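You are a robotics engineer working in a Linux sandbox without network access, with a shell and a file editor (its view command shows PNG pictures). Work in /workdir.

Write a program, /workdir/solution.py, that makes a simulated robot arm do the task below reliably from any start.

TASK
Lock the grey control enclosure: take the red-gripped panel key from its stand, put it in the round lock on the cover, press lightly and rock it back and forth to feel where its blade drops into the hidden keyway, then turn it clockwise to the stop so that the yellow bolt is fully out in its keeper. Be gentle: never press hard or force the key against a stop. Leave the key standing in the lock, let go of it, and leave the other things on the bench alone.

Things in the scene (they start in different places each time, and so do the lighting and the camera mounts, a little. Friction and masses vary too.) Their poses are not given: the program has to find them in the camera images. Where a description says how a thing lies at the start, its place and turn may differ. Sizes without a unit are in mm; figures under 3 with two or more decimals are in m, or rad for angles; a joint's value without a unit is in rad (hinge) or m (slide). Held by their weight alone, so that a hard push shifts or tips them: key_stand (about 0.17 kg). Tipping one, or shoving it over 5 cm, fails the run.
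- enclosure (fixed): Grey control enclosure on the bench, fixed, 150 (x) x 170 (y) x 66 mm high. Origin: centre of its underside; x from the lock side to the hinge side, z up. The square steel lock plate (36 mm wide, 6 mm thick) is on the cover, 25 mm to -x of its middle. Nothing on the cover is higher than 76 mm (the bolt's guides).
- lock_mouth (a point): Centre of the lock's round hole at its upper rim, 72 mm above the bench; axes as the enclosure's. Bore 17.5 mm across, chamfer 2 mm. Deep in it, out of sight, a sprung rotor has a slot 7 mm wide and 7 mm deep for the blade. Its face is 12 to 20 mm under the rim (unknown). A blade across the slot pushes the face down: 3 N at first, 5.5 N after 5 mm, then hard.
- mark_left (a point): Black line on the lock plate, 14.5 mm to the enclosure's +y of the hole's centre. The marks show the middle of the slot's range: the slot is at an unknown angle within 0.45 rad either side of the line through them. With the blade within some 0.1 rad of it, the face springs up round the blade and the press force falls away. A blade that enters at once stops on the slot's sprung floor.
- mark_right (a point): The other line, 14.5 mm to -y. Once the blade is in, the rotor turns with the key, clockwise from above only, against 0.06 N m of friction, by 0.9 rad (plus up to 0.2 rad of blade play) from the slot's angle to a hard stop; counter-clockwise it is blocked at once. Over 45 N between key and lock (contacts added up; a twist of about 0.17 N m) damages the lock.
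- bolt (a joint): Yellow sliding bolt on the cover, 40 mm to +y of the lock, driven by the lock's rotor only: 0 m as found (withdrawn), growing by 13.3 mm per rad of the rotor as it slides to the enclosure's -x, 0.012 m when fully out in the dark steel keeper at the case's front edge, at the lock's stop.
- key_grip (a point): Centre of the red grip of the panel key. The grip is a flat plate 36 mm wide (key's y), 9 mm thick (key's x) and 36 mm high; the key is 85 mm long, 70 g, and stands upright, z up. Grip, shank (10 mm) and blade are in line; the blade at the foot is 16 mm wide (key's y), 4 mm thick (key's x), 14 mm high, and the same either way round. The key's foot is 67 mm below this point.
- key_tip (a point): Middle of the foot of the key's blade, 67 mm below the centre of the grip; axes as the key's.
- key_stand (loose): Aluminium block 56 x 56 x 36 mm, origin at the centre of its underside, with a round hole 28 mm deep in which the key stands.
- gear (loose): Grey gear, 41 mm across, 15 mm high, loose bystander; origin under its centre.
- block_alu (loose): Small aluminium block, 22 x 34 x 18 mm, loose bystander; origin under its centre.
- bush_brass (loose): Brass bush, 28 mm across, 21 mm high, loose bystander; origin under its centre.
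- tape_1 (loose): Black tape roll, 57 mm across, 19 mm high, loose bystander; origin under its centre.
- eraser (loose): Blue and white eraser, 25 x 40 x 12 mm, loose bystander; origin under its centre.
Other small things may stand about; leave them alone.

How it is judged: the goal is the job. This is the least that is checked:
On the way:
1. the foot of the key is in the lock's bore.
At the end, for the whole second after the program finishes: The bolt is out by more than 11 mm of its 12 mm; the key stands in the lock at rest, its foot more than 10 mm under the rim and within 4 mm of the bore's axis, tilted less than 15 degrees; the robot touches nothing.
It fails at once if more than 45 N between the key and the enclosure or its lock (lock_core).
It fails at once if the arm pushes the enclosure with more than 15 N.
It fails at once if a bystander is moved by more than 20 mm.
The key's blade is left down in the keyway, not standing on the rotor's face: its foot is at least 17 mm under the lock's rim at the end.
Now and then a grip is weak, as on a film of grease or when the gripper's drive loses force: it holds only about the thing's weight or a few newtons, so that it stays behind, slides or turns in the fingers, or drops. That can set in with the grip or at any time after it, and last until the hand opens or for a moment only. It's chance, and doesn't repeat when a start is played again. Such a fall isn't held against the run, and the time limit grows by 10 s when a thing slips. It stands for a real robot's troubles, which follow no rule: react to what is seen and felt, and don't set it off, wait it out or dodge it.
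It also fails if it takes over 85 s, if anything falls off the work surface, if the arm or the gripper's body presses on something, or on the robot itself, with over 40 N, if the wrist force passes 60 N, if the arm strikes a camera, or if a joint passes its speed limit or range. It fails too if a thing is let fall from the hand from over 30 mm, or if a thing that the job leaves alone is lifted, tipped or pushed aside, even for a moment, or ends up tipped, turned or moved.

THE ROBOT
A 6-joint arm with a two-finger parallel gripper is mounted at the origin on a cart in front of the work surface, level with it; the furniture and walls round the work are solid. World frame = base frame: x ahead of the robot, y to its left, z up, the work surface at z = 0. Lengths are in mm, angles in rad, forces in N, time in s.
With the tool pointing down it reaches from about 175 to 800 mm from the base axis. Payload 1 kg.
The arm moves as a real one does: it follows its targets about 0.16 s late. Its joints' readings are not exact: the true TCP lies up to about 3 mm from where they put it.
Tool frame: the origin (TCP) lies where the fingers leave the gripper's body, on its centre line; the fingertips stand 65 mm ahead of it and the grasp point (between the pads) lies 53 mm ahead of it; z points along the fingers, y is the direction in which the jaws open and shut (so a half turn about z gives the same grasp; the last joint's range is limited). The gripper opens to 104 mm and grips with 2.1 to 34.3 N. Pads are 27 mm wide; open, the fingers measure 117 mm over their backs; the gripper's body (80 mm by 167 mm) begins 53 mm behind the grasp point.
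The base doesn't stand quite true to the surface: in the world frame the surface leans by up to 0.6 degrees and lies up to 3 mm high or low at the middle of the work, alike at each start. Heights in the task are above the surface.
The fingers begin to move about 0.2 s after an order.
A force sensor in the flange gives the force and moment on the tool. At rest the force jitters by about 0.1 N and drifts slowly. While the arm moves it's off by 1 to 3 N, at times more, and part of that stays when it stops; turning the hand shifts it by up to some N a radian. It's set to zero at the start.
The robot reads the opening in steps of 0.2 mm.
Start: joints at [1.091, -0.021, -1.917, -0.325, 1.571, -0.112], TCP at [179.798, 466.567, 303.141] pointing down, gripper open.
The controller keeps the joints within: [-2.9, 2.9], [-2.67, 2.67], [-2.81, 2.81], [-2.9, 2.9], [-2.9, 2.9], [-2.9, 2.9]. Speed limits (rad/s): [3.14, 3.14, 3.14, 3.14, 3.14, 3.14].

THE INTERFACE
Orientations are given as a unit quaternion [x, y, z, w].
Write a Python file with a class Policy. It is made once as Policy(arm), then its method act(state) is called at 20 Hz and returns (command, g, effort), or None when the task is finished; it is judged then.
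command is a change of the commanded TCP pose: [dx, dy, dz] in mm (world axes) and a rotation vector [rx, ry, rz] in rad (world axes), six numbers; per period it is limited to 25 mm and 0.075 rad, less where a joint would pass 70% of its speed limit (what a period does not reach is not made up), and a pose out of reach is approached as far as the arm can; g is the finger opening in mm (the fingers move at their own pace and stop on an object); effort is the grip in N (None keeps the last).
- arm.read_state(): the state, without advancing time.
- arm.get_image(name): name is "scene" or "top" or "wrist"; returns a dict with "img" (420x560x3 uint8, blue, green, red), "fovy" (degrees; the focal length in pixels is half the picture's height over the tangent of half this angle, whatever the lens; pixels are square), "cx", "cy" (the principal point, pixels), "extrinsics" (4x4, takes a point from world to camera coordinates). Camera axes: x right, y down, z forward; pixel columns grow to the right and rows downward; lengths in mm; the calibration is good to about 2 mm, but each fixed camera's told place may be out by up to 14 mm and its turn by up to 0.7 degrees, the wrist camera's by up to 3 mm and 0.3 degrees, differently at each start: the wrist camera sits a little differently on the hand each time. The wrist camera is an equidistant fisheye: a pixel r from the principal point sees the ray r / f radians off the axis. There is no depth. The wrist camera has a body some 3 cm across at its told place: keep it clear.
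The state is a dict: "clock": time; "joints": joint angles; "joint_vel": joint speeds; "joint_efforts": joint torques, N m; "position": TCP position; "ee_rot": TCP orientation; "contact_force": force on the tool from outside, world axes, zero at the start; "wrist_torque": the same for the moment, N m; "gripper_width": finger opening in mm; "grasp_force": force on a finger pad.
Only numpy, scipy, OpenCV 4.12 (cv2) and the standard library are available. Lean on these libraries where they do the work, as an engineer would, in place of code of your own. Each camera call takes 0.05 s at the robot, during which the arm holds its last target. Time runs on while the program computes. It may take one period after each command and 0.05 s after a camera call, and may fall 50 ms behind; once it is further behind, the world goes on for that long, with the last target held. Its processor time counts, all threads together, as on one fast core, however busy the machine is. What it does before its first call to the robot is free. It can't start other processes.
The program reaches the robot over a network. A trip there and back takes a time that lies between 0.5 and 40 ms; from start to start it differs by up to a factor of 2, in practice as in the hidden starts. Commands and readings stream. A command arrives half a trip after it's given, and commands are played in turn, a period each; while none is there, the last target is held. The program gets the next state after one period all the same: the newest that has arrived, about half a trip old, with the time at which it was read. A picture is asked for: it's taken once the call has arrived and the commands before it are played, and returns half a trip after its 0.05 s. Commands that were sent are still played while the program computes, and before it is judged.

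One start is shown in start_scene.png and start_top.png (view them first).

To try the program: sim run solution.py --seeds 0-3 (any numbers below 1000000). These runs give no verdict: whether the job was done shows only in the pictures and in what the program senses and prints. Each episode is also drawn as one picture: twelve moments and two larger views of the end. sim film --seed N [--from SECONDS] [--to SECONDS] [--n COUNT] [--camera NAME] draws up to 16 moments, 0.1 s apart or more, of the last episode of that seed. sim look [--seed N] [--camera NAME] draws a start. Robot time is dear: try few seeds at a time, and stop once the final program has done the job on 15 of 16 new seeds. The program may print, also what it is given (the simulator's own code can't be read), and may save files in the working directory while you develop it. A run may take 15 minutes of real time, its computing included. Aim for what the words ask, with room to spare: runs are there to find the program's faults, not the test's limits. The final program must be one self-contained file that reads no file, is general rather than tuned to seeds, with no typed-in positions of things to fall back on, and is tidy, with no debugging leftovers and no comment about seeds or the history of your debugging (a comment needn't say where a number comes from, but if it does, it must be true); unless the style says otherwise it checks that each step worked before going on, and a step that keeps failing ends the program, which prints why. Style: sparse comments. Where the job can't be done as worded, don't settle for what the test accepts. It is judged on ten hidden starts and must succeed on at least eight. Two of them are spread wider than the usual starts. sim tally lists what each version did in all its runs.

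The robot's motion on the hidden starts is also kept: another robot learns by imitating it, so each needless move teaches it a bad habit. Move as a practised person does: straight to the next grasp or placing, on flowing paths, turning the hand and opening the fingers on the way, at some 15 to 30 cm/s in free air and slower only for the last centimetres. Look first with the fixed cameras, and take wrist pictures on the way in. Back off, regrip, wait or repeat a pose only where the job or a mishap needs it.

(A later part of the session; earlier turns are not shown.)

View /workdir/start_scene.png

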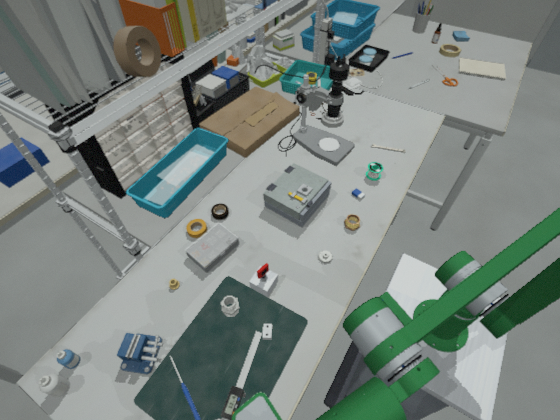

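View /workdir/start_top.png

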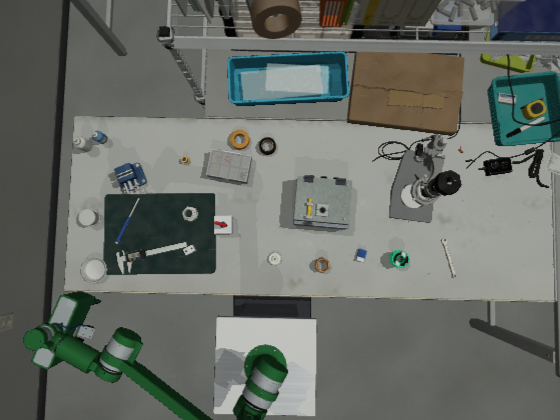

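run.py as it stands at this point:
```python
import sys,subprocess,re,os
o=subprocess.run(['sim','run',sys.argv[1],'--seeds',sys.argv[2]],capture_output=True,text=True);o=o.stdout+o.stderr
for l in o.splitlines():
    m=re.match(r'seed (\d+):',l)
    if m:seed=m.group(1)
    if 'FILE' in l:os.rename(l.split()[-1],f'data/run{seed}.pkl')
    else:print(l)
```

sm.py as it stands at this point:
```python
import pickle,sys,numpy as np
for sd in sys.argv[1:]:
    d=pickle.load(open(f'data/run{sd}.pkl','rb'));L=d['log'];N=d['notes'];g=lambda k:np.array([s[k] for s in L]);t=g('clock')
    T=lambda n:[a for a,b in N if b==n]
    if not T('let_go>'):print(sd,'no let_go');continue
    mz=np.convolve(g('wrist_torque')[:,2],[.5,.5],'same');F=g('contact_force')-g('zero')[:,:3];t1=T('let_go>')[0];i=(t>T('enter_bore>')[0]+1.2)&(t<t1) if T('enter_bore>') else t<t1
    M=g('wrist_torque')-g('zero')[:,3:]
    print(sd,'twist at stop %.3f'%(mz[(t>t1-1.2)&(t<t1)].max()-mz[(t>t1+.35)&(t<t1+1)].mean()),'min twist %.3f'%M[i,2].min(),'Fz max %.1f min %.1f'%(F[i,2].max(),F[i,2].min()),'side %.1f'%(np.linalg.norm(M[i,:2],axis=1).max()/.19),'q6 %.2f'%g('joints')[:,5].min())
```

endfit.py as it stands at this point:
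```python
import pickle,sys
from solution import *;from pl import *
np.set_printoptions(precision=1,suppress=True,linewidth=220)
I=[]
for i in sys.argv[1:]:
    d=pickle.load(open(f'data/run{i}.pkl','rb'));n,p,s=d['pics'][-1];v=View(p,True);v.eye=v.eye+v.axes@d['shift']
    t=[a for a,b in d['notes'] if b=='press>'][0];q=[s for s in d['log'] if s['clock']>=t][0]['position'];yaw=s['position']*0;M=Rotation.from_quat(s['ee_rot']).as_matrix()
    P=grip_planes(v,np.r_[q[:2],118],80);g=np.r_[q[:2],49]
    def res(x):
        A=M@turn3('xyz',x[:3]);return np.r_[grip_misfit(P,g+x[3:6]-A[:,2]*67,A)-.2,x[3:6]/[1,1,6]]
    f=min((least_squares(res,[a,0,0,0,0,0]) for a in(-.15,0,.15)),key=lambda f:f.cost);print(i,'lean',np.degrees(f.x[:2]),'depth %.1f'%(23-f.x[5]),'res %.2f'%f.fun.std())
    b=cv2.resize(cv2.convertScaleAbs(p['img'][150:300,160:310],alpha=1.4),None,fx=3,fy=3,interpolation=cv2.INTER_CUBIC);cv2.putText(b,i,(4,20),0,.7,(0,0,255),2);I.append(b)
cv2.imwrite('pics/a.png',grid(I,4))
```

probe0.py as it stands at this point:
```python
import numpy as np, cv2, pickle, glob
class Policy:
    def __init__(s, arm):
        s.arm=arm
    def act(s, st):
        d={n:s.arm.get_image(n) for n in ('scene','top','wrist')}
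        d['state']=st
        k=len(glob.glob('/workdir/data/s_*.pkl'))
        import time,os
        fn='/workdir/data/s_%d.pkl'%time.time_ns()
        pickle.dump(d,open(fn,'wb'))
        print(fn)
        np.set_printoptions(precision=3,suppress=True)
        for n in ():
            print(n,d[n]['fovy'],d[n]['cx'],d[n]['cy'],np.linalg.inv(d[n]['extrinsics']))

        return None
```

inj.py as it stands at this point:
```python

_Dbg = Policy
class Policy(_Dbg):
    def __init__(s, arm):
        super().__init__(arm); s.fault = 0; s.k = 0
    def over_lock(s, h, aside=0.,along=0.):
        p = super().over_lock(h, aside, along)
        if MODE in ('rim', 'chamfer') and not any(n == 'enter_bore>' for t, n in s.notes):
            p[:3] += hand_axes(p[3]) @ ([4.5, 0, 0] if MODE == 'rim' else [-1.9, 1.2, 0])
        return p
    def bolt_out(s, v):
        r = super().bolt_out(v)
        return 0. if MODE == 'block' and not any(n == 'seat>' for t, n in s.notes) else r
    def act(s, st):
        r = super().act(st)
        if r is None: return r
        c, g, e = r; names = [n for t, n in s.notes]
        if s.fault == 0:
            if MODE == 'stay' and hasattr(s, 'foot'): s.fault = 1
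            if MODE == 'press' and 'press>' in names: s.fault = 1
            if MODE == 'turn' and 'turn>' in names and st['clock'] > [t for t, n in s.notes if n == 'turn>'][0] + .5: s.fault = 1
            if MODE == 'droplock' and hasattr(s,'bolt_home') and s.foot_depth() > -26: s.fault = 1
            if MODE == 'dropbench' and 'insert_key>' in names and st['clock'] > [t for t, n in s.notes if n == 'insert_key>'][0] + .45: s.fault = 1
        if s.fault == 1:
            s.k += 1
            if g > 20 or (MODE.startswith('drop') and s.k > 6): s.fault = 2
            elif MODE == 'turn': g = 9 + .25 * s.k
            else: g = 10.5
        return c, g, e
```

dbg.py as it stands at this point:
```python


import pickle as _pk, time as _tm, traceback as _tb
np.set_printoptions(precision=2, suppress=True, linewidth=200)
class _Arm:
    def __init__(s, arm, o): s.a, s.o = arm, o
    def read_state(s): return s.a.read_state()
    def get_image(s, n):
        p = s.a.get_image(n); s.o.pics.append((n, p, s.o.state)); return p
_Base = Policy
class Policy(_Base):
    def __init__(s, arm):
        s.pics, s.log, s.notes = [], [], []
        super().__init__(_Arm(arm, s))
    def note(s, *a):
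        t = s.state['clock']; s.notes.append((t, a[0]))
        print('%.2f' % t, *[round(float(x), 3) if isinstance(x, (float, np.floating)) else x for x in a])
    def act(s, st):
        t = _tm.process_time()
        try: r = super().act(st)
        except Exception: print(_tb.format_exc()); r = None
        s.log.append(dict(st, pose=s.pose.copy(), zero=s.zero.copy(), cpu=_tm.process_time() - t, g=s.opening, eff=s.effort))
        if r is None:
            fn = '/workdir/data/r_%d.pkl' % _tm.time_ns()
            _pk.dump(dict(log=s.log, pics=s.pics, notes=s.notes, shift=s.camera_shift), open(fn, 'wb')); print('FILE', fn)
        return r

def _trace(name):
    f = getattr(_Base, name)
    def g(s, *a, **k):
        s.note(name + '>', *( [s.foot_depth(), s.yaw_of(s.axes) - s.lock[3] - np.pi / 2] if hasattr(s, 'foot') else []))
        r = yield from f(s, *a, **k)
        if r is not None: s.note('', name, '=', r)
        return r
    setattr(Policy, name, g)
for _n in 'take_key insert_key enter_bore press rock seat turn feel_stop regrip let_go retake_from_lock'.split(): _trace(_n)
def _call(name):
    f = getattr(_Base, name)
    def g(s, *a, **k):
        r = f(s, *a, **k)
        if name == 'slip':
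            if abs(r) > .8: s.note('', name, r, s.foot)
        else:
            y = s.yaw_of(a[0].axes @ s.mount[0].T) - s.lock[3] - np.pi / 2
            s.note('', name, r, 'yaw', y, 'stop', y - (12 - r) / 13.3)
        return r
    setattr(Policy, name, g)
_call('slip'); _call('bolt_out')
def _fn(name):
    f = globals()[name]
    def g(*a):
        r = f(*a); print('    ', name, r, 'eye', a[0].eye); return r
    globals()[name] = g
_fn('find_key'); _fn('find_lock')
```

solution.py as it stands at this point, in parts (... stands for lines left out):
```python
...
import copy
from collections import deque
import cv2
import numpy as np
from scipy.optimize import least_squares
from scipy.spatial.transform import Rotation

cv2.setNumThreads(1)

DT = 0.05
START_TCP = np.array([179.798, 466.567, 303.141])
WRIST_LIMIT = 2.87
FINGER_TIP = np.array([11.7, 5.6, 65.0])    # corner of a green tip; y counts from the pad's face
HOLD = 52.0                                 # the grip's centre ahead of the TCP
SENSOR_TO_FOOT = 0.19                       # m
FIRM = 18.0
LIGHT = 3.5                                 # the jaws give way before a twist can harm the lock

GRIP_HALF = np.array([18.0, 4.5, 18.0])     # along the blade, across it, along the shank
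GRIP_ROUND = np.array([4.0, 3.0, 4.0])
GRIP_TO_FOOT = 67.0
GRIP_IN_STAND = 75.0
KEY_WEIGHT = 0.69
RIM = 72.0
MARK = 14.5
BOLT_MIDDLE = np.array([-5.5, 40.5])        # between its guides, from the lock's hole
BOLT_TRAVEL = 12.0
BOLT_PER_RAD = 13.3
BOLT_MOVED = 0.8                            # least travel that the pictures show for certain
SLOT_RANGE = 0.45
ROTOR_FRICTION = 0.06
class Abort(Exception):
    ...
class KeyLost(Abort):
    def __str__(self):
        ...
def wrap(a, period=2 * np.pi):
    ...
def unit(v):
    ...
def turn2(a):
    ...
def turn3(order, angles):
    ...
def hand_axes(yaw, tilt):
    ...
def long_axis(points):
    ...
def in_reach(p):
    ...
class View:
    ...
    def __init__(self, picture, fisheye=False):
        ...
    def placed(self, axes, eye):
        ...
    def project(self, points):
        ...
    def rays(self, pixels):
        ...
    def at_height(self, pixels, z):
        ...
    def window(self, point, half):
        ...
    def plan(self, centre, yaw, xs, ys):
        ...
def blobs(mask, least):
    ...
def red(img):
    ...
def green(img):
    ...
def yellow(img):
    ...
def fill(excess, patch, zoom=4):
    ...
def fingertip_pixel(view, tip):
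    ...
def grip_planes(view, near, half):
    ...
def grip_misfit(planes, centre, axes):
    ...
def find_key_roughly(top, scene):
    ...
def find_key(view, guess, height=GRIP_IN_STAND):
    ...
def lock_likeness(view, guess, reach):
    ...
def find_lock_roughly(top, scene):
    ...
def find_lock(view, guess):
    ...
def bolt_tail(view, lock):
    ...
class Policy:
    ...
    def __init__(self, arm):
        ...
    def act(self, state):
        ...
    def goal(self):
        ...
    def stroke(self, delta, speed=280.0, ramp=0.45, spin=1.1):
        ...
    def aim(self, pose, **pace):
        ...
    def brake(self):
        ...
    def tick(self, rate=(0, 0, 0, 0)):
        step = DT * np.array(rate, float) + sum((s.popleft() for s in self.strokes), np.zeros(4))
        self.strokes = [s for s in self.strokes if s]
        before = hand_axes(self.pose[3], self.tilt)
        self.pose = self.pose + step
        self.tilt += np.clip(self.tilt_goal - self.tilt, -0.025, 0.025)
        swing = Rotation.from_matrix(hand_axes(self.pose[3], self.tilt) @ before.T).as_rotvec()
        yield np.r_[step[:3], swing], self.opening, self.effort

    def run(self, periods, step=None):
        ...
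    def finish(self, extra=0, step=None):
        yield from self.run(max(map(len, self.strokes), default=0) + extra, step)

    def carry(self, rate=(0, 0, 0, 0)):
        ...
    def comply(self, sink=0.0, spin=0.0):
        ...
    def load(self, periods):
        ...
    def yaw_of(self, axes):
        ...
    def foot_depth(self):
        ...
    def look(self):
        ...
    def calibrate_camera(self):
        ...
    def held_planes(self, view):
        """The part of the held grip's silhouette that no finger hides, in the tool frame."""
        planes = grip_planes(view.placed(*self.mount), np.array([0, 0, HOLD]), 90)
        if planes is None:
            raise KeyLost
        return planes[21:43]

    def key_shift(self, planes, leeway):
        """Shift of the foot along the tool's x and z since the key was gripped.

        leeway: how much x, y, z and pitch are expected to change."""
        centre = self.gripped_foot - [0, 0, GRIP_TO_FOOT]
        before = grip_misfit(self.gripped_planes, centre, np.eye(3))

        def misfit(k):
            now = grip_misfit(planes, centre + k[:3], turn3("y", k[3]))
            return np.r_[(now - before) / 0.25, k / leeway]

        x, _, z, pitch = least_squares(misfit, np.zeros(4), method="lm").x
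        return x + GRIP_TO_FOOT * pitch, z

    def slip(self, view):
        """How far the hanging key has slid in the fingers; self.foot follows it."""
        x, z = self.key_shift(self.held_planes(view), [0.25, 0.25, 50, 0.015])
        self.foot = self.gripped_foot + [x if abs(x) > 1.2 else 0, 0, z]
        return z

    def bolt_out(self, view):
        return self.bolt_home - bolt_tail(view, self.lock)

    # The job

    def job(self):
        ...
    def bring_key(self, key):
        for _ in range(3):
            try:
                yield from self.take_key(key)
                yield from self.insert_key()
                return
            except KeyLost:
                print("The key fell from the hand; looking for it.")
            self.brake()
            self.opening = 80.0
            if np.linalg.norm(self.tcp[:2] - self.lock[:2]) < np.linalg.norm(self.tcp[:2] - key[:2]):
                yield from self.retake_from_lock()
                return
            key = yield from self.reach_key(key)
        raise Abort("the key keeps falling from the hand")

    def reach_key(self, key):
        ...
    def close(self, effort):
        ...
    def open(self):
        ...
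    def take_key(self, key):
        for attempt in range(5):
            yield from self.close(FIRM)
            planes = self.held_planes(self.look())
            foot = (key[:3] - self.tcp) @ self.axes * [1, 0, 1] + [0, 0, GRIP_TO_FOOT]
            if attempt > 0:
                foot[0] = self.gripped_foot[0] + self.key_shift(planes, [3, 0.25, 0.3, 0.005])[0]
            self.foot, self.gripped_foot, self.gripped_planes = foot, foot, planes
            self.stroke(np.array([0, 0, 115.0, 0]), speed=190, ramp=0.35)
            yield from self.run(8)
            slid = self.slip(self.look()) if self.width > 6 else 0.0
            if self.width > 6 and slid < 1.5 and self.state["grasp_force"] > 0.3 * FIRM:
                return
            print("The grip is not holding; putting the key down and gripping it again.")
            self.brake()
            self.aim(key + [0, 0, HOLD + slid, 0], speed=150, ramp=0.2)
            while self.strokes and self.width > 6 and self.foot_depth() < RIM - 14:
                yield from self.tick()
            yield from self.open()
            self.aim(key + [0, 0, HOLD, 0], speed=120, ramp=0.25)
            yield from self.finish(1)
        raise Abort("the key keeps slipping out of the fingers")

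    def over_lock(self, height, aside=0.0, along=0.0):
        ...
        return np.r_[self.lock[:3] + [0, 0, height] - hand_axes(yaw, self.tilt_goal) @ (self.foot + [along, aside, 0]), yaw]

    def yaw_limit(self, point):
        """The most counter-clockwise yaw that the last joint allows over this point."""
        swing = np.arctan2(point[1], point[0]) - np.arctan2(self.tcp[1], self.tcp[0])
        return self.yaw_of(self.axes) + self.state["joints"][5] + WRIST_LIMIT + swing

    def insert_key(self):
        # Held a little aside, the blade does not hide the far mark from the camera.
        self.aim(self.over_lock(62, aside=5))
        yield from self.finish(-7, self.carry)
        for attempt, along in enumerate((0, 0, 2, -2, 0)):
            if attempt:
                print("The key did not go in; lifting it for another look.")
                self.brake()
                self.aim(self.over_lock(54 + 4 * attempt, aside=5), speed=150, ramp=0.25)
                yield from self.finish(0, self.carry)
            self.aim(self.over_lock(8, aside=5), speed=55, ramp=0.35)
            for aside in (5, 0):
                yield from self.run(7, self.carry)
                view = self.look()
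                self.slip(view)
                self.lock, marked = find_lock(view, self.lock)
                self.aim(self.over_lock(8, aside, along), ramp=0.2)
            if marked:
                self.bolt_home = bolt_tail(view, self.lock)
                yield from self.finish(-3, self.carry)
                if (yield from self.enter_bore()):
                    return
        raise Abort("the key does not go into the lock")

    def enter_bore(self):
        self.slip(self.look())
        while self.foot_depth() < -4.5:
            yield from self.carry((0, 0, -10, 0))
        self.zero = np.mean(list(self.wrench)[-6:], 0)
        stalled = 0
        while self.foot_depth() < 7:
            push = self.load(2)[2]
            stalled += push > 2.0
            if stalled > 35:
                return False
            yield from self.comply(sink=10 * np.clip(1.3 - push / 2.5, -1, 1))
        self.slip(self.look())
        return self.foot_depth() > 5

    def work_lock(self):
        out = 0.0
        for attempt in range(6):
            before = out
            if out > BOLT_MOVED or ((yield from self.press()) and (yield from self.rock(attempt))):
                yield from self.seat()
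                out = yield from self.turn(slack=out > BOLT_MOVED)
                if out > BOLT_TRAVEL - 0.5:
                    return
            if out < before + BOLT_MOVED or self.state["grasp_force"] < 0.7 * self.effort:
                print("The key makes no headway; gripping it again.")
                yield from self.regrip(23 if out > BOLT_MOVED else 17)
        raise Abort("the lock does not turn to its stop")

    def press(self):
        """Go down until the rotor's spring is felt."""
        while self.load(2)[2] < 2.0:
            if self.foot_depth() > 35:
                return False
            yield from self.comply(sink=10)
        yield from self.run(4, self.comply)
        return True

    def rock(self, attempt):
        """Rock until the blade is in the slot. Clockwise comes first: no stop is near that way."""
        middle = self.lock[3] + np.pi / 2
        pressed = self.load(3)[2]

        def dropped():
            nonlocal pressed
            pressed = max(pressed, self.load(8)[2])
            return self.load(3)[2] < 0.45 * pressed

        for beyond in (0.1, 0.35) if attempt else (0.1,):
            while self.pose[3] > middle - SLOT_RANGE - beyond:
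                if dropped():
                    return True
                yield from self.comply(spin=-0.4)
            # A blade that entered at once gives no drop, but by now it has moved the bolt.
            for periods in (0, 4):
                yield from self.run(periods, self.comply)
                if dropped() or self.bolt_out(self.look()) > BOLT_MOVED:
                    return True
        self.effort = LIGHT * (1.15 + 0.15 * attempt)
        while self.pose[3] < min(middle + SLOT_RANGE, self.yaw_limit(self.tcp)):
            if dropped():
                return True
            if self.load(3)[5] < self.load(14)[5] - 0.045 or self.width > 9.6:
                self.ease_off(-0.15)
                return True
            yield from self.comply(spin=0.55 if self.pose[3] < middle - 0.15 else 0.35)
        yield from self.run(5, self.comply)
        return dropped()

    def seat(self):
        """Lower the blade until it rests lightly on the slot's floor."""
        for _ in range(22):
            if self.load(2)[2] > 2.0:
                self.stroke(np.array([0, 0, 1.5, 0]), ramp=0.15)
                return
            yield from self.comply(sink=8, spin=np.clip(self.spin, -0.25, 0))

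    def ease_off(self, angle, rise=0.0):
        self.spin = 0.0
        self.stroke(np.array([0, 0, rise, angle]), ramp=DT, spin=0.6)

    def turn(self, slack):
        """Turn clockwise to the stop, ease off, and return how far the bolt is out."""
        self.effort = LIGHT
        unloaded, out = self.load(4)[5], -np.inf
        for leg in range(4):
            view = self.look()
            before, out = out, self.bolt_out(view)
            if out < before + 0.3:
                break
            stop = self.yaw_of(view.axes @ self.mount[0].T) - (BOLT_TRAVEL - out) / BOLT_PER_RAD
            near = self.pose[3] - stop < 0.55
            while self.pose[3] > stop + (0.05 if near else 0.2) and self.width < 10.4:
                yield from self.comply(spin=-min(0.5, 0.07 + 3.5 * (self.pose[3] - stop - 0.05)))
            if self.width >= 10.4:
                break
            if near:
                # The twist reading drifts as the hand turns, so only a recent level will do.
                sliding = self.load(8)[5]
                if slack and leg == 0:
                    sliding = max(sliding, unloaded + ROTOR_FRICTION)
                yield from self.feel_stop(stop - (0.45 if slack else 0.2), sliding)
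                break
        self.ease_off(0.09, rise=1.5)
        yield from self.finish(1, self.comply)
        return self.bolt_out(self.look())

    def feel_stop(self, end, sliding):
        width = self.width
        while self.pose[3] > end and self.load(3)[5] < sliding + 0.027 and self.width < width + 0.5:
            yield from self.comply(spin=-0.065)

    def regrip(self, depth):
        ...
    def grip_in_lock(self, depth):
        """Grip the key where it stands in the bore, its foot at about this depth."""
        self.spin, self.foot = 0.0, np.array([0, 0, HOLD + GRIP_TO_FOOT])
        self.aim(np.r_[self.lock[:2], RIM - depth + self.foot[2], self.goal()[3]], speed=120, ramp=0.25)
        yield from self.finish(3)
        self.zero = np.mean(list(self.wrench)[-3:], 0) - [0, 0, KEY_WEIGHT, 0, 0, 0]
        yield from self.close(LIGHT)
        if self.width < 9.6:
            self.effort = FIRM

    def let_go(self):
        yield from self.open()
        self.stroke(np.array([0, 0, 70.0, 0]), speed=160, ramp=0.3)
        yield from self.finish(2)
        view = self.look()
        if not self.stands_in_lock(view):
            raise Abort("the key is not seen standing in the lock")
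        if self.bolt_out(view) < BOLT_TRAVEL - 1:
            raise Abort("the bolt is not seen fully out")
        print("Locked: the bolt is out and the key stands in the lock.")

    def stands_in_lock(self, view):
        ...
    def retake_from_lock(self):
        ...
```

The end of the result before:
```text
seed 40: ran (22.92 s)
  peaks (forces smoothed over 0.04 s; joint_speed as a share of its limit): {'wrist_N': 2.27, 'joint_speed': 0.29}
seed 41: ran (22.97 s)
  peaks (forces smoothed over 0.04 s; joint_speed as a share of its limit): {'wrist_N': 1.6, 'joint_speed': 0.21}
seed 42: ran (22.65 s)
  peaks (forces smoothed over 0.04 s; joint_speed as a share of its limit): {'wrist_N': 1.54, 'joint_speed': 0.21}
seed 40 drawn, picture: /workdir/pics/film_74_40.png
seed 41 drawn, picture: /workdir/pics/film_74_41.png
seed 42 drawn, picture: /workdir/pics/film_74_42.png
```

```bash
cd /workdir; cat > t4.py <<'E'
import pickle,sys
from solution import *
np.set_printoptions(precision=1,suppress=True,linewidth=220)
def mk(d):
    class A:
        get_image=lambda s,n:d['pics'][2][1]
    P=Policy(A());st=d['pics'][2][2];P.tcp=st['position'];P.axes=Rotation.from_quat(st['ee_rot']).as_matrix();P.width=st['gripper_width'];P.calibrate_camera();return P
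TH=[0,0,.08,-.08,-.2,.2,-.12,.12,-.25,.1,0];D=[]
for i in (40,41,42):
    d=pickle.load(open(f'data/run{i}.pkl','rb'));P=mk(d);pics=d['pics'][5:]
    s=pics[0][2];M=Rotation.from_quat(s['ee_rot']).as_matrix();key=s['position']+M@[0,0,52];dn=M[:,2]
    PL=[grip_planes(View(p,True).placed(*P.mount),np.array([0,0,52.]),90) for n,p,s in pics]
    for pl,(n,p,s) in list(zip(PL,pics))[1:]:
        M=Rotation.from_quat(s['ee_rot']).as_matrix();c=(key-s['position'])@M;a=dn@M;D.append((PL[0],pl,c,np.arctan2(a[0],a[2])))
def est(ref,pl,lo,hi,sy,clip,sig,fs,sb):
    c0=np.array([0,0,52.]);b=grip_misfit(ref[lo:hi],c0,np.eye(3))
    if clip is not None:b=np.minimum(b,clip) if clip<5 else 0*b+np.median(b)
    def res(k):
        e=(grip_misfit(pl[lo:hi],c0+k[:3],turn3('y',k[3]))-b-k[4])/sig
        return np.r_[e,k/[6,sy,50,.3,sb]]
    k=least_squares(res,np.zeros(5),loss='soft_l1',f_scale=fs).x;return k
for par in [(13,43,.15,.4,.1,1,.1),(13,43,.15,9,.1,1,.1),(15,43,.15,9,.1,1,.1),(17,43,.15,.4,.1,1,.1),(13,47,.15,.4,.1,1,.1),(13,47,.15,9,.1,1,.1),(13,43,.05,.4,.1,1,.03),(13,43,.5,.4,.1,1,.03),(13,47,.5,9,.1,1,.03),(21,43,.05,2,.1,3,.03)]:
    E=[]
    for ref,pl,c,th in D:
        k=est(ref,pl,*par);f=lambda c,th:c+67*np.array([np.sin(th),0,np.cos(th)])
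        E.append(np.r_[(f(k[:3]+[0,0,52],k[3])-f(c,th))[[0,2]],np.degrees(k[3]-th)])
    E=np.array(E);print(par,np.sqrt((E**2).mean(0)));print('   x',E[:,0]);print('   z',E[:,1])
E
python3 t4.py
```

```text
(13, 43, 0.15, 0.4, 0.1, 1, 0.1) [32.7 36.4 53.6]
   x [ -1.1  -0.9  -1.3  65.  -10.1  -1.1  42.9  45.   -4.5  -0.5  60.4  -1.   -0.7  65.9  -4.8  -2.4  -0.1  73.2  -3.2  -0.6   0.3   0.1  -0.2  65.9  -4.2   0.2 -17.3  76.   -2.3  -0. ]
   z [   1.2   -0.     0.   -27.7    5.3   -0.1  -33.9 -114.5    1.5    0.4  -45.5   -0.7    0.4  -30.2    0.1   -0.3   -0.7  -36.6   -0.2    0.1   -0.1   -0.1   -0.1  -29.8    0.6   -0.3 -133.3  -42.2   -0.5   -0.2]
(13, 43, 0.15, 9, 0.1, 1, 0.1) [35.7 21.2 58.8]
   x [ -1.6  -1.3  -1.6  65.5  -9.1  -1.1  -0.1  76.7  -3.5  -1.2  -1.5  -1.7  -1.6  66.   -5.   -3.2  -1.1  88.5  -3.5  -1.8  -0.2  -0.3  -0.7  65.8  -4.2  -0.2 -74.   76.1  -2.5  -0.5]
   z [  0.7  -1.6  -1.9 -30.3   3.4  -1.8  -1.9 -42.9   0.3  -1.3   0.5  -1.2  -0.  -30.3   0.7   1.3  -0.9 -62.   -0.1   0.8   0.7   0.4   0.5 -29.7   1.3  -0.3 -57.5 -42.2  -0.1   0.2]
(15, 43, 0.15, 9, 0.1, 1, 0.1) [25.1 13.8 24.5]
   x [ -2.   -0.8  -1.5  65.5  -7.5  -1.    0.1  74.6  -2.4  -1.   -1.6  -1.4  -1.6  63.3  -3.8  -3.2  -1.1 -19.3  -2.9  -1.8  -0.3  -0.1  -0.7  64.7  -2.9  -0.2   1.6 -19.4  -1.6  -0.5]
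   z [  0.4  -1.7  -1.9 -29.1   3.   -1.9  -2.  -41.4   0.4  -1.1   0.4  -1.    0.  -27.9   0.3   1.4  -0.8 -27.5  -0.    1.    0.6   0.6   0.8 -29.    1.2  -0.3  -0.4 -26.7  -0.2   0.4]
(17, 43, 0.15, 0.4, 0.1, 1, 0.1) [33.5 18.9 32.8]
   x [ -1.6  -0.8  -1.7  62.5  -7.3  -1.4  -0.3  72.   -2.   -0.8  -0.7  -0.5  -0.7  66.9  -1.8  -2.3  -0.2  71.2  -1.7  -0.6  -0.1   0.   -0.2  65.4  -2.    0.1 -73.9  71.6  -0.9  -0.1]
   z [  1.1  -0.   -0.  -29.3   4.8  -0.1   0.2 -38.5   1.    0.5   0.2  -0.8   0.3 -30.6  -0.2  -0.4  -0.8 -39.3  -0.5   0.1   0.1  -0.   -0.1 -31.2   0.4  -0.3 -57.9 -38.8  -0.5  -0.2]
(13, 47, 0.15, 0.4, 0.1, 1, 0.1) [35.2 31.3 46.6]
   x [ 61.8  -0.6  -0.7  66.3 -10.1  -1.    1.   68.4  -4.5  -0.3  61.3  -0.9  -0.7  65.8  -4.8  -2.3   0.1  75.3  -3.   -0.5   0.4   0.2  -0.3  66.   -4.1  -0.  -17.4  75.8  -2.3   0. ]
   z [ -48.4   -0.3    0.3  -30.6    5.2   -0.2   -0.4  -25.8    1.6    0.1  -47.6   -0.9    0.4  -30.1    0.4   -0.4   -1.   -42.6   -0.6   -0.1   -0.1   -0.1    0.   -30.     0.7   -0.  -133.1  -42.    -0.4   -0.2]
(13, 47, 0.15, 9, 0.1, 1, 0.1) [31.8 16.4 30.1]
   x [-0.8 -1.2 -1.4 65.4 -9.1 -1.   0.  76.1 -3.6 -1.  -1.3 -1.5 -1.4 65.9 -4.9 -2.5 -0.8 75.5 -3.2 -1.3  0.  -0.4 -0.9 65.8 -4.2 -0.7  1.4 75.7 -2.6 -0.6]
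   z [ -1.4  -1.8  -2.2 -30.1   3.5  -1.9  -2.  -41.8   0.6  -1.7  -0.2  -1.4  -0.4 -30.    0.6   0.1  -1.4 -42.5  -0.5  -0.5   0.2   0.4   0.9 -29.7   1.4   0.7   0.2 -42.3   0.2   0.2]
(13, 43, 0.05, 0.4, 0.1, 1, 0.03) [33.1 29.  63.7]
   x [ -0.5  -0.8  -0.5  67.8 -10.5  -0.9   0.9  70.9  -4.5  -0.2  -0.5  -0.9  -0.7  66.6  -4.5  -2.2   0.1  54.4  -3.2  -0.3   0.3   0.1  -0.2  66.6  -4.   -0.  -74.1  75.8  -2.4  -0.1]
   z [   0.2    0.     0.1  -33.3    5.3    0.    -0.2  -30.7    1.5    0.     0.2   -0.4    0.3  -31.4    1.2   -0.1   -0.3 -127.1    0.2   -0.2    0.1    0.1   -0.1  -31.     1.5   -0.1  -56.8  -42.     0.3   -0. ]
(13, 43, 0.5, 0.4, 0.1, 1, 0.03) [37.  25.  36.7]
   x [ -0.7  -0.9  -1.2  70.5 -10.1  -1.1   0.7  73.4  -4.5  -0.3  -0.6  -1.1  -0.6  66.5  -4.7  -2.4  55.   75.3  -3.2  -0.5  61.    0.1  -0.2  66.4  -4.3   0.1  58.4  76.6  -2.4  -0.1]
   z [ -0.4  -0.1  -0.7 -38.2   5.8  -0.3  -0.5 -35.6   1.8  -0.3   0.   -0.6   0.4 -31.4   1.7  -0.6 -50.3 -42.6   0.2  -0.5 -46.6   0.1  -0.1 -30.7   2.    0.2 -76.5 -42.    0.5  -0. ]
(13, 47, 0.5, 9, 0.1, 1, 0.03) [33.1 17.6 31. ]
   x [-0.8 -1.2 -1.3 65.7 -9.2 -0.9  0.  75.2 -3.7 -0.9 -1.2 -1.6 -1.2 66.  -4.8 -2.3 34.2 75.2 -3.2 -1.2  0.2 -0.4 -0.5 66.8 -4.2 -0.2 37.3 75.6 -2.6 -0.4]
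   z [ -2.8  -2.   -3.  -30.6   3.6  -2.5  -2.4 -40.4  -0.1  -2.6  -1.6  -1.6  -1.5 -30.2   0.6  -1.8 -23.1 -42.3  -0.7  -1.9  -1.6  -1.1  -2.  -31.4   0.9  -1.6 -26.2 -42.3  -0.6  -1.5]
(21, 43, 0.05, 2, 0.1, 3, 0.03) [18.8  6.8 18.1]
   x [-1.  -0.7 -1.6 -0.3 -0.6 -0.8  0.  63.7 -0.4 -0.4 -0.7 -1.3 -0.2 -0.7 -1.8 -1.9 -0.7 50.3 -2.1 -0.6  0.  -0.1  0.1  0.9 -1.6  0.3  1.8 63.1 -1.2 -0.2]
   z [  0.3   0.   -0.    0.    0.4  -0.2   0.  -19.5  -0.1   0.1   0.3  -0.    0.1   0.2   0.4  -0.3   0.1 -24.9   0.1  -0.1  -0.   -0.   -0.3  -0.1   0.3  -0.4  -0.5 -19.5   0.   -0.1]
```

```bash
cd /workdir; python3 - <<'E'
s=open('t4.py').read()
s=s[:s.index("def est(")]+'''
import time
def est(ref,pl,lo,hi,sy,clip,sb):
    c0=np.array([0,0,52.]);b=np.minimum(grip_misfit(ref[lo:hi],c0,np.eye(3)),clip)
    def res(k):
        e=(grip_misfit(pl[lo:hi],c0+k[:3],turn3('y',k[3]))-b-k[4])/.1
        return np.r_[e,k/[6,sy,50,.2,sb]]
    k=least_squares(res,np.zeros(5),method='lm',x_scale=[1,1,1,.03,.1],max_nfev=60).x;return k
f=lambda c,th:c+67*np.array([np.sin(th),0,np.cos(th)])
N=[]
for i in [9,17,19,21,22,23,24,25,31,32,34,35,1002,1007]:
    d=pickle.load(open(f'data/run{i}.pkl','rb'));P=mk(d);te=[t for t,n in d['notes'] if n=='enter_bore>'][0]
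    PL=[grip_planes(View(p,True).placed(*P.mount),np.array([0,0,52.]),90) for n,p,s in d['pics'][5:] if s['clock']<=te];N+=[(PL[0],p) for p in PL[1:]]
for par in [(lo,hi,sy,2,sb) for lo,hi in ((17,43),(19,43),(21,43),(21,46)) for sy in (.03,.15) for sb in(.01,.06)]:
    E=[];t=time.time()
    for ref,pl,c,th in D:
        k=est(ref,pl,*par)
        E.append(np.r_[(f(k[:3]+[0,0,52],k[3])-f(c,th))[[0,2]],np.degrees(k[3]-th)])
    E=np.array(E);K=np.array([est(a,b,*par) for a,b in N]);Q=np.c_[K[:,0]+67*K[:,3],K[:,2],np.degrees(K[:,3])]
    print(par,np.sqrt((E**2).mean(0)),abs(E).max(0),'still:',Q.mean(0),Q.std(0),abs(Q).max(0),'%.3f'%((time.time()-t)/(len(D)+len(N))))
'''
open('t4.py','w').write(s)
E
python3 t4.py
```

```text
(17, 43, 0.03, 2, 0.01) [1.2 0.5 1. ] [3.6 2.3 2.5] still: [-0.2  0.1 -0.2] [0.5 0.2 0.5] [1.6 0.5 1.5] 0.003
(17, 43, 0.03, 2, 0.06) [1.3 0.4 1.1] [4.  1.7 3.5] still: [-0.2  0.1 -0.2] [0.5 0.1 0.5] [1.6 0.5 1.5] 0.003
(17, 43, 0.15, 2, 0.01) [1.4 0.9 1.1] [5.1 4.1 3.3] still: [-0.2  0.1 -0.2] [0.5 0.3 0.5] [1.7 0.8 1.6] 0.003
(17, 43, 0.15, 2, 0.06) [1.4 0.8 1.1] [5.1 3.8 3.4] still: [-0.2  0.1 -0.2] [0.5 0.3 0.5] [1.7 0.7 1.7] 0.003
(19, 43, 0.03, 2, 0.01) [1.  0.3 0.8] [2.1 0.9 1.9] still: [-0.2  0.1 -0.2] [0.6 0.1 0.5] [1.7 0.4 1.6] 0.003
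(19, 43, 0.03, 2, 0.06) [1.1 0.3 0.9] [2.2 1.1 2. ] still: [-0.2  0.1 -0.2] [0.6 0.1 0.5] [1.7 0.5 1.6] 0.003
(19, 43, 0.15, 2, 0.01) [1.  0.7 0.8] [3.3 2.5 2.1] still: [-0.2  0.1 -0.2] [0.6 0.3 0.6] [1.7 1.1 1.7] 0.003
(19, 43, 0.15, 2, 0.06) [1.  0.7 0.9] [3.3 2.4 2.2] still: [-0.2  0.1 -0.2] [0.6 0.3 0.5] [1.7 1.  1.7] 0.003
(21, 43, 0.03, 2, 0.01) [1.  0.2 0.9] [2.3 0.6 1.9] still: [-0.2  0.1 -0.1] [0.7 0.1 0.6] [1.7 0.4 1.6] 0.003
(21, 43, 0.03, 2, 0.06) [1.  0.3 0.9] [2.3 0.7 2. ] still: [-0.2  0.1 -0.1] [0.6 0.1 0.6] [1.6 0.4 1.4] 0.003
(21, 43, 0.15, 2, 0.01) [0.8 0.5 0.7] [1.7 1.4 1.6] still: [-0.2  0.  -0.1] [0.6 0.3 0.6] [1.6 1.3 1.4] 0.003
(21, 43, 0.15, 2, 0.06) [0.8 0.5 0.8] [1.7 1.2 1.8] still: [-0.2  0.  -0.1] [0.6 0.3 0.5] [1.6 1.2 1.4] 0.004
(21, 46, 0.03, 2, 0.01) [0.9 0.2 0.7] [2.  0.5 1.6] still: [-0.2  0.1 -0.1] [0.6 0.1 0.6] [1.7 0.3 1.6] 0.003
(21, 46, 0.03, 2, 0.06) [1.  0.3 0.8] [2.1 0.7 1.9] still: [-0.2  0.1 -0.1] [0.6 0.1 0.5] [1.4 0.6 1.3] 0.003
(21, 46, 0.15, 2, 0.01) [0.7 0.5 0.7] [1.7 1.6 1.3] still: [-0.2  0.1 -0.1] [0.6 0.3 0.5] [1.6 1.3 1.3] 0.003
(21, 46, 0.15, 2, 0.06) [0.7 0.5 0.7] [1.7 1.2 1.7] still: [-0.2  0.  -0.1] [0.6 0.3 0.5] [1.5 1.2 1.3] 0.003
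```

```bash
cd /workdir; python3 - <<'E'
s=open('solution.py').read()
def rep(a,b):
    global s
    assert s.count(a)==1,a
    s=s.replace(a,b)
def cut(a,b,new):
    global s
    i=s.index(a);j=s.index(b,i) if b else len(s);s=s[:i]+new+s[j:]
rep("planes[21:43]","planes[21:46]")
rep("WRIST_LIMIT = 2.87\n","WRIST_LIMIT = 2.87\nTILT_STEP = 0.025\n");rep("-0.025, 0.025)","-TILT_STEP, TILT_STEP)")
rep("        yield from self.run(max(map(len, self.strokes), default=0) + extra, step)\n","        tilting = int(np.ceil(abs(self.tilt_goal - self.tilt) / TILT_STEP))\n        yield from self.run(max([tilting, *map(len, self.strokes)]) + extra, step)\n")
cut("    def key_shift","    def bolt_out",'''    def key_shift(self, planes, leeway):
        """Shift of the foot along the tool's x and z, and the pitch, since the key was gripped.

        leeway: how much the grip's x, y, z and pitch are expected to change."""
        centre = self.gripped_foot - [0, 0, GRIP_TO_FOOT]
        before = grip_misfit(self.gripped_planes, centre, np.eye(3))

        def misfit(k):
            now = grip_misfit(planes, centre + k[:3], turn3("y", k[3]))
            return np.r_[(now - before) / 0.1, k / leeway]

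        x, _, z, pitch = least_squares(misfit, np.zeros(4), method="lm", x_scale=[1, 1, 1, 0.03]).x
        return x + GRIP_TO_FOOT * np.sin(pitch), z + GRIP_TO_FOOT * (np.cos(pitch) - 1), pitch

    def slip(self, view):
        """How far the key has slid in the fingers; self.foot and self.pitch follow it."""
        x, z, self.pitch = self.key_shift(self.held_planes(view), [6, 0.08, 50, 0.2])
        self.foot = self.gripped_foot + [x if abs(x) > 2 else 0, 0, z]
        return z

''')
rep("[3, 0.25, 0.3, 0.005]","[3, 0.15, 0.3, 0.005]")
rep("slid < 1.5 and","slid < 2 and")
rep("            self.opening = 80.0\n","            self.opening, self.tilt_goal = 80.0, 0.0\n")
cut("    def insert_key","    def work_lock",'''    def insert_key(self):
        # Held a little aside, the blade does not hide the far mark from the camera.
        self.aim(self.over_lock(62, aside=5))
        yield from self.finish(-7, self.carry)
        located = False
        for attempt, along in enumerate((0, 0, 2.5, -2.5, 0)):
            if attempt:
                print("The key is not in the lock yet; lifting it for another look.")
                yield from self.lift_and_straighten(54 + 3 * attempt)
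            self.aim(self.over_lock(8, aside=5), speed=55, ramp=0.35)
            for aside in (5, 0):
                yield from self.run(7, self.carry)
                view = self.look()
                self.slip(view)
                lock, marked = find_lock(view, self.lock)
                if marked or not located:
                    self.lock, located = lock, marked
                self.aim(self.over_lock(8, aside, along), ramp=0.2)
            if located and abs(self.pitch - self.tilt) < 0.07:
                self.bolt_home = bolt_tail(view, self.lock)
                yield from self.finish(-3, self.carry)
                if (yield from self.enter_bore()):
                    return
        raise Abort("the key does not go into the lock")

    def lift_and_straighten(self, height):
        self.brake()
        self.stroke(np.array([0, 0, height + self.foot_depth(), 0]), speed=150, ramp=0.25)
        yield from self.finish(0, self.carry)
        self.slip(self.look())
        if abs(self.pitch - self.tilt) > 0.04:
            self.tilt_goal = float(np.clip(self.pitch, -0.5, 0.5))
        self.aim(self.over_lock(height, aside=5), ramp=0.25)
        yield from self.finish(0, self.carry)

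    def enter_bore(self):
        """Lower the foot through the mouth and on to the rotor; pictures confirm that it is in."""
        self.slip(self.look())
        while self.foot_depth() < -4.5:
            yield from self.carry((0, 0, -10, 0))
        self.zero = np.mean(list(self.wrench)[-6:], 0)
        stalled = 0
        while self.foot_depth() < 7:
            push = self.load(2)[2]
            stalled += push > 2.0
            if stalled > 35:
                return False
            yield from self.comply(sink=10 * np.clip(1.3 - push / 2.5, -1, 1))
        self.slip(self.look())
        if self.foot_depth() < 5:
            return False
        yield from self.press()
        self.slip(self.look())
        return self.foot_depth() > 8

''')
rep('''    def work_lock(self):
        out = 0.0
''','''    def work_lock(self):
        if self.tilt:
            yield from self.regrip(17)
        out = 0.0
''')
cut("    def press(self)","    def rock(",'''    def press(self):
        """Go down until the rotor's spring is felt, or the fingertips come near the cover."""
        while self.load(2)[2] < 2.0:
            if self.tcp[2] - FINGER_TIP[2] < RIM + 18:
                return False
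            yield from self.comply(sink=10)
        return True

''')
rep("        middle = self.lock[3] + np.pi / 2\n        pressed","        middle = self.lock[3] + np.pi / 2\n        yield from self.run(3, self.comply)\n        pressed")
rep('''    def ease_off(self, angle, rise=0.0):''','''    def ease_off(self, angle):''');rep("[0, 0, rise, angle]","[0, 0, 0, angle]");rep("self.ease_off(0.09, rise=1.5)","self.ease_off(0.09)")
rep('''    def let_go(self):
''','''    def let_go(self):
        self.stroke(np.array([0, 0, 1.5, 0]), ramp=DT)    # takes the press off the sprung floor
''')
rep('''        width = self.width
        while self.pose[3] > end and self.load(3)[5] < sliding + 0.027 and''','''        width = self.width
        rise = np.clip(2.2 * np.std([w[5] for w in self.wrench][-12:]), 0.027, 0.04)
        while self.pose[3] > end and self.load(3)[5] < sliding + rise and''')
rep("        self.spin, self.foot = 0.0, np.array([0, 0, HOLD + GRIP_TO_FOOT])\n","        self.spin = self.tilt_goal = 0.0\n        self.foot = np.array([0, 0, HOLD + GRIP_TO_FOOT])\n")
open('solution.py','w').write(s)
s=open('inj.py').read().replace("hand_axes(p[3])","hand_axes(p[3],0)")
s+='''
    def take_key(s, key):
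        yield from super().take_key(key)
    def close(s, effort):
        yield from super().close(effort)
    def held_planes(s, v):
        return super().held_planes(v)
if MODE.startswith('pitch'):
    def _take(s, key):
        th = float(MODE[5:])
        yield from s.close(FIRM)
        s.gripped_planes = s.held_planes(s.look()); s.foot = s.gripped_foot = (key[:3] - s.tcp) @ s.axes * [1, 0, 1] + [0, 0, GRIP_TO_FOOT]
        yield from s.open()
        s.tilt_goal = th; s.aim(np.r_[key[:3] - hand_axes(key[3], th) @ [-15 * th, 0, HOLD + 6], key[3]], ramp=.3)
        yield from s.finish(6)
        yield from s.close(FIRM)
        s.stroke(np.array([0, 0, 115., 0])); yield from s.run(10); s.tilt_goal = 0.
    Policy.take_key = _take
'''
open('inj.py','w').write(s)
s=open('dbg.py').read().replace("if abs(r) > .8: s.note('', name, r, s.foot)","if abs(r) > 1.2 or abs(s.foot[0])>1: s.note('', name, r, s.foot, s.pitch)");open('dbg.py','w').write(s)
E
i=43; for m in pitch-0.22 pitch0.2 pitch-0.06 pitch0.1 press; do (cat solution.py dbg.py; echo "MODE='$m'"; cat inj.py) > inj_t.py; echo "== $m"; python3 run.py inj_t.py $i | grep -v -e drawn -e printed -e '= True' -e '^1 run' -e find_key -e bolt_out | cut -c1-150; python3 sm.py $i; i=$((i+1)); done; python3 endfit.py 43 44 45 46 47
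```

```text
== pitch-0.22
seed 43: ran (36.24 s)
  peaks (forces smoothed over 0.04 s; joint_speed as a share of its limit): {'wrist_N': 4.51, 'joint_speed': 0.31}
    6.15 insert_key> 20.663 0.237
    7.10  slip 3.777 [-11.86   0.   123.11] -0.226
         find_lock (array([ 458.17, -139.72,   72.  ,   -0.01]), True) eye [479.6  -57.38 332.9 ]
    7.52  slip 3.652 [-11.81   0.   122.98] -0.227
         find_lock (array([ 458.59, -138.64,   72.  ,    0.  ]), True) eye [476.95 -56.72 316.8 ]
    The key is not in the lock yet; lifting it for another look.
    8.03  slip 3.676 [-11.96   0.   123.01] -0.228
    8.93  slip 3.402 [-11.9    0.   122.73] -0.232
         find_lock (array([ 458.39, -139.11,   72.  ,    0.  ]), True) eye [477.93 -98.95 346.22]
    9.35  slip 3.408 [-11.92   0.   122.74] -0.232
         find_lock (array([ 458.39, -139.16,   72.  ,   -0.  ]), True) eye [477.56 -99.33 326.92]
    9.76 enter_bore> -16.527 -0.003
    9.76  slip 3.417 [-11.82   0.   122.75] -0.23
    11.52  slip 3.429 [-11.65   0.   122.76] -0.227
    11.52 press> 7.398 -0.002
    12.33  slip 3.407 [-11.7    0.   122.74] -0.228
    12.33 regrip> 14.051 -0.004
    13.74 press> 17.085 -0.007
    14.09 rock> 17.555 -0.002
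    15.95 seat> 20.001 -0.571
    15.95 turn> 20.001 -0.571
    17.48  turn = 0.267
    The key makes no headway; gripping it again.
    17.48 regrip> 20.158 -1.232
    18.84 press> 16.838 -1.188
    19.14 rock> 17.062 -1.186
    21.12 seat> 21.836 -0.654
    21.57 turn> 22.834 -0.53
    23.35  turn = 0.245
    The key makes no headway; gripping it again.
    23.35 regrip> 23.276 -1.18
    24.71 press> 17.018 -1.132
    25.06 rock> 17.093 -1.132
    29.05 seat> 22.385 0.281
    29.65 turn> 24.094 0.345
    32.12 feel_stop> 24.202 -0.642
    33.73  turn = 12.134
    33.73 let_go> 24.041 -0.716
    Locked: the bolt is out and the key stands in the lock.
43 twist at stop 0.125 min twist -0.122 Fz max 6.3 min -0.9 side 3.5 q6 -2.33
== pitch0.2
seed 44: ran (21.97 s)
  peaks (forces smoothed over 0.04 s; joint_speed as a share of its limit): {'wrist_N': 4.2, 'joint_speed': 0.33}
    5.97 insert_key> 21.872 0.612
    7.47  slip 4.39 [ 11.05   0.   123.74] 0.2
         find_lock (array([ 593.58, -228.2 ,   72.  ,   -0.22]), True) eye [ 627.96 -142.17  330.09]
    7.88  slip 4.376 [ 10.94   0.   123.73] 0.198
         find_lock (array([ 593.33, -227.7 ,   72.  ,   -0.23]), True) eye [ 630.98 -159.    316.3 ]
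    The key is not in the lock yet; lifting it for another look.
    8.38  slip 4.098 [ 10.47   0.   123.45] 0.188
    9.23  slip 4.28 [ 10.87   0.   123.63] 0.196
         find_lock (array([ 593.2 , -227.36,   72.  ,   -0.23]), True) eye [ 637.49 -129.79  314.76]
    9.63  slip 4.263 [ 10.86   0.   123.62] 0.195
         find_lock (array([ 593.31, -226.95,   72.  ,   -0.22]), True) eye [ 637.16 -130.84  294.64]
    10.04 enter_bore> -15.898 -0.004
    10.04  slip 4.253 [ 10.93   0.   123.61] 0.196
    11.74  slip 4.62 [  8.28   0.   123.97] 0.152
    11.74 press> 6.894 -0.002
    12.85  slip 5.211 [  8.04   0.   124.56] 0.152
    12.85 regrip> 17.101 -0.002
    14.20 press> 17.137 -0.004
    14.40 rock> 17.295 -0.003
    15.00 seat> 18.998 -0.105
    15.55 turn> 21.78 -0.264
    18.06 feel_stop> 22.403 -1.335
    19.46  turn = 11.869
    19.46 let_go> 21.971 -1.387
    Locked: the bolt is out and the key stands in the lock.
44 twist at stop 0.113 min twist -0.048 Fz max 4.1 min -0.9 side 4.0 q6 -1.94
== pitch-0.06
seed 45: ran (19.23 s)
  peaks (forces smoothed over 0.04 s; joint_speed as a share of its limit): {'wrist_N': 3.99, 'joint_speed': 0.24}
    5.80 insert_key> 25.132 -0.076
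    7.65  slip 5.195 [ -2.18   0.   124.6 ] -0.055
         find_lock (array([431.56, -58.4 ,  72.  ,  -0.22]), True) eye [472.65  25.68 333.89]
    8.06  slip 5.228 [ -2.18   0.   124.63] -0.054
         find_lock (array([431.5 , -58.49,  72.  ,  -0.22]), True) eye [468.11  18.05 318.93]
    8.57 enter_bore> -16.468 -0.002
    8.57  slip 5.231 [ -2.15   0.   124.63] -0.054
    10.38  slip 5.119 [ -2.13   0.   124.52] -0.055
    10.38 press> 7.153 -0.002
    11.68  slip 5.263 [ -1.79   0.   124.67] -0.048
    11.68 press> 19.562 -0.001
    11.68 rock> 19.562 -0.001
    13.34 seat> 20.751 -0.501
    13.34 turn> 20.751 -0.501
    14.36 feel_stop> 20.781 -0.849
    16.71  turn = 12.435
    16.71 let_go> 19.602 -0.962
    Stopped: the key is not seen standing in the lock
45 twist at stop 0.082 min twist -0.016 Fz max 4.3 min -0.3 side 3.6 q6 -1.61
== pitch0.1
seed 46: ran (34.63 s)
  peaks (forces smoothed over 0.04 s; joint_speed as a share of its limit): {'wrist_N': 6.09, 'joint_speed': 0.35}
    5.80 insert_key> 20.78 -0.727
    7.50  slip 5.422 [  5.03   0.   124.75] 0.095
         find_lock (array([ 529.11, -247.27,   72.  ,    0.06]), True) eye [ 544.22 -158.16  332.73]
    7.92  slip 5.144 [  5.9    0.   124.48] 0.107
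         find_lock (array([ 529.17, -247.35,   72.  ,    0.06]), True) eye [ 544.52 -171.67  318.61]
    The key is not in the lock yet; lifting it for another look.
    8.43  slip 5.26 [  5.39   0.   124.59] 0.1
    9.28  slip 5.198 [  5.79   0.   124.53] 0.105
         find_lock (array([ 529.15, -247.38,   72.  ,    0.07]), True) eye [ 542.34 -155.44  325.04]
    9.70  slip 5.157 [  5.91   0.   124.49] 0.106
         find_lock (array([ 529.2 , -247.28,   72.  ,    0.07]), True) eye [ 541.87 -155.55  305.78]
    10.11 enter_bore> -16.525 -0.001
    10.11  slip 5.295 [  5.22   0.   124.63] 0.096
    14.07  enter_bore = False
    The key is not in the lock yet; lifting it for another look.
    14.67  slip 5.194 [  5.95   0.   124.53] 0.108
    15.53  slip 5.159 [  6.11   0.   124.49] 0.109
         find_lock (array([ 529.02, -247.2 ,   72.  ,    0.07]), True) eye [ 541.76 -155.03  328.09]
    15.94  slip 5.137 [  6.     0.   124.47] 0.107
         find_lock (array([ 529.15, -247.4 ,   72.  ,    0.07]), True) eye [ 542.06 -156.84  308.83]
    16.40 enter_bore> -16.83 -0.003
    16.40  slip 5.145 [  5.68   0.   124.48] 0.102
    19.86  enter_bore = False
    The key is not in the lock yet; lifting it for another look.
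    20.46  slip 5.264 [  5.58   0.   124.6 ] 0.102
    21.32  slip 5.304 [  5.35   0.   124.64] 0.098
         find_lock (array([ 529.13, -247.06,   72.  ,    0.07]), True) eye [ 542.06 -154.97  331.18]
    21.73  slip 5.089 [  6.11   0.   124.42] 0.109
         find_lock (array([ 529.11, -247.2 ,   72.  ,    0.06]), True) eye [ 542.13 -153.06  311.48]
    22.24 enter_bore> -16.39 -0.002
    22.24  slip 5.342 [  5.     0.   124.67] 0.092
    23.96  slip 5.193 [  4.8    0.   124.53] 0.089
    23.96 press> 7.036 -0.002
    25.57  slip 4.853 [  6.77   0.   124.18] 0.121
    25.57 regrip> 22.398 -0.001
    26.93 press> 17.085 -0.003
    27.18 rock> 17.498 -0.005
    28.77 seat> 19.056 -0.496
    28.77 turn> 19.056 -0.496
    30.70 feel_stop> 18.139 -1.27
    32.10  turn = 11.966
    32.10 let_go> 17.926 -1.326
    Locked: the bolt is out and the key stands in the lock.
46 twist at stop 0.102 min twist -0.043 Fz max 7.2 min -1.6 side 4.1 q6 -2.18
== press
seed 47: ran (23.07 s)
  peaks (forces smoothed over 0.04 s; joint_speed as a share of its limit): {'wrist_N': 4.38, 'joint_speed': 0.28}
    3.18 take_key>
    4.05  slip 2.032 [  0.07   0.   121.4 ] 0.0
    The grip is not holding; putting the key down and gripping it again.
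    6.32 insert_key> 49.303 0.179
         find_lock (array([ 570.61, -122.02,   72.  ,   -0.22]), True) eye [600.53 -44.41 332.14]
         find_lock (array([ 570.05, -120.79,   72.  ,   -0.22]), True) eye [606.7  -51.52 317.29]
    8.66 enter_bore> -16.502 -0.002
    10.42 press> 7.252 -0.002
    13.03  slip -7.275 [  0.54   0.   111.76] -0.089
    13.03 press> 25.327 -0.004
    13.03 rock> 25.327 -0.004
    14.95 seat> 27.336 -0.568
    15.21 turn> 27.354 -0.62
    15.57  turn = 1.315
    The key makes no headway; gripping it again.
    15.57 regrip> 27.708 -0.656
    16.93 seat> 23.1 -0.642
    17.38 turn> 23.783 -0.64
    19.35 feel_stop> 24.777 -1.378
    20.55  turn = 11.911
    20.55 let_go> 25.062 -1.422
    Locked: the bolt is out and the key stands in the lock.
47 twist at stop 0.102 min twist -0.058 Fz max 3.9 min -0.7 side 4.9 q6 -1.66
43 lean [ -3.2 -12.5] depth 8.0 res 1.17
44 lean [9.9 0.9] depth 22.7 res 0.62
45 lean [-15.4  -0.3] depth 18.1 res 0.45
46 lean [7.2 0.4] depth 21.2 res 0.54
47 lean [-0.9  1.2] depth 27.0 res 0.16
```

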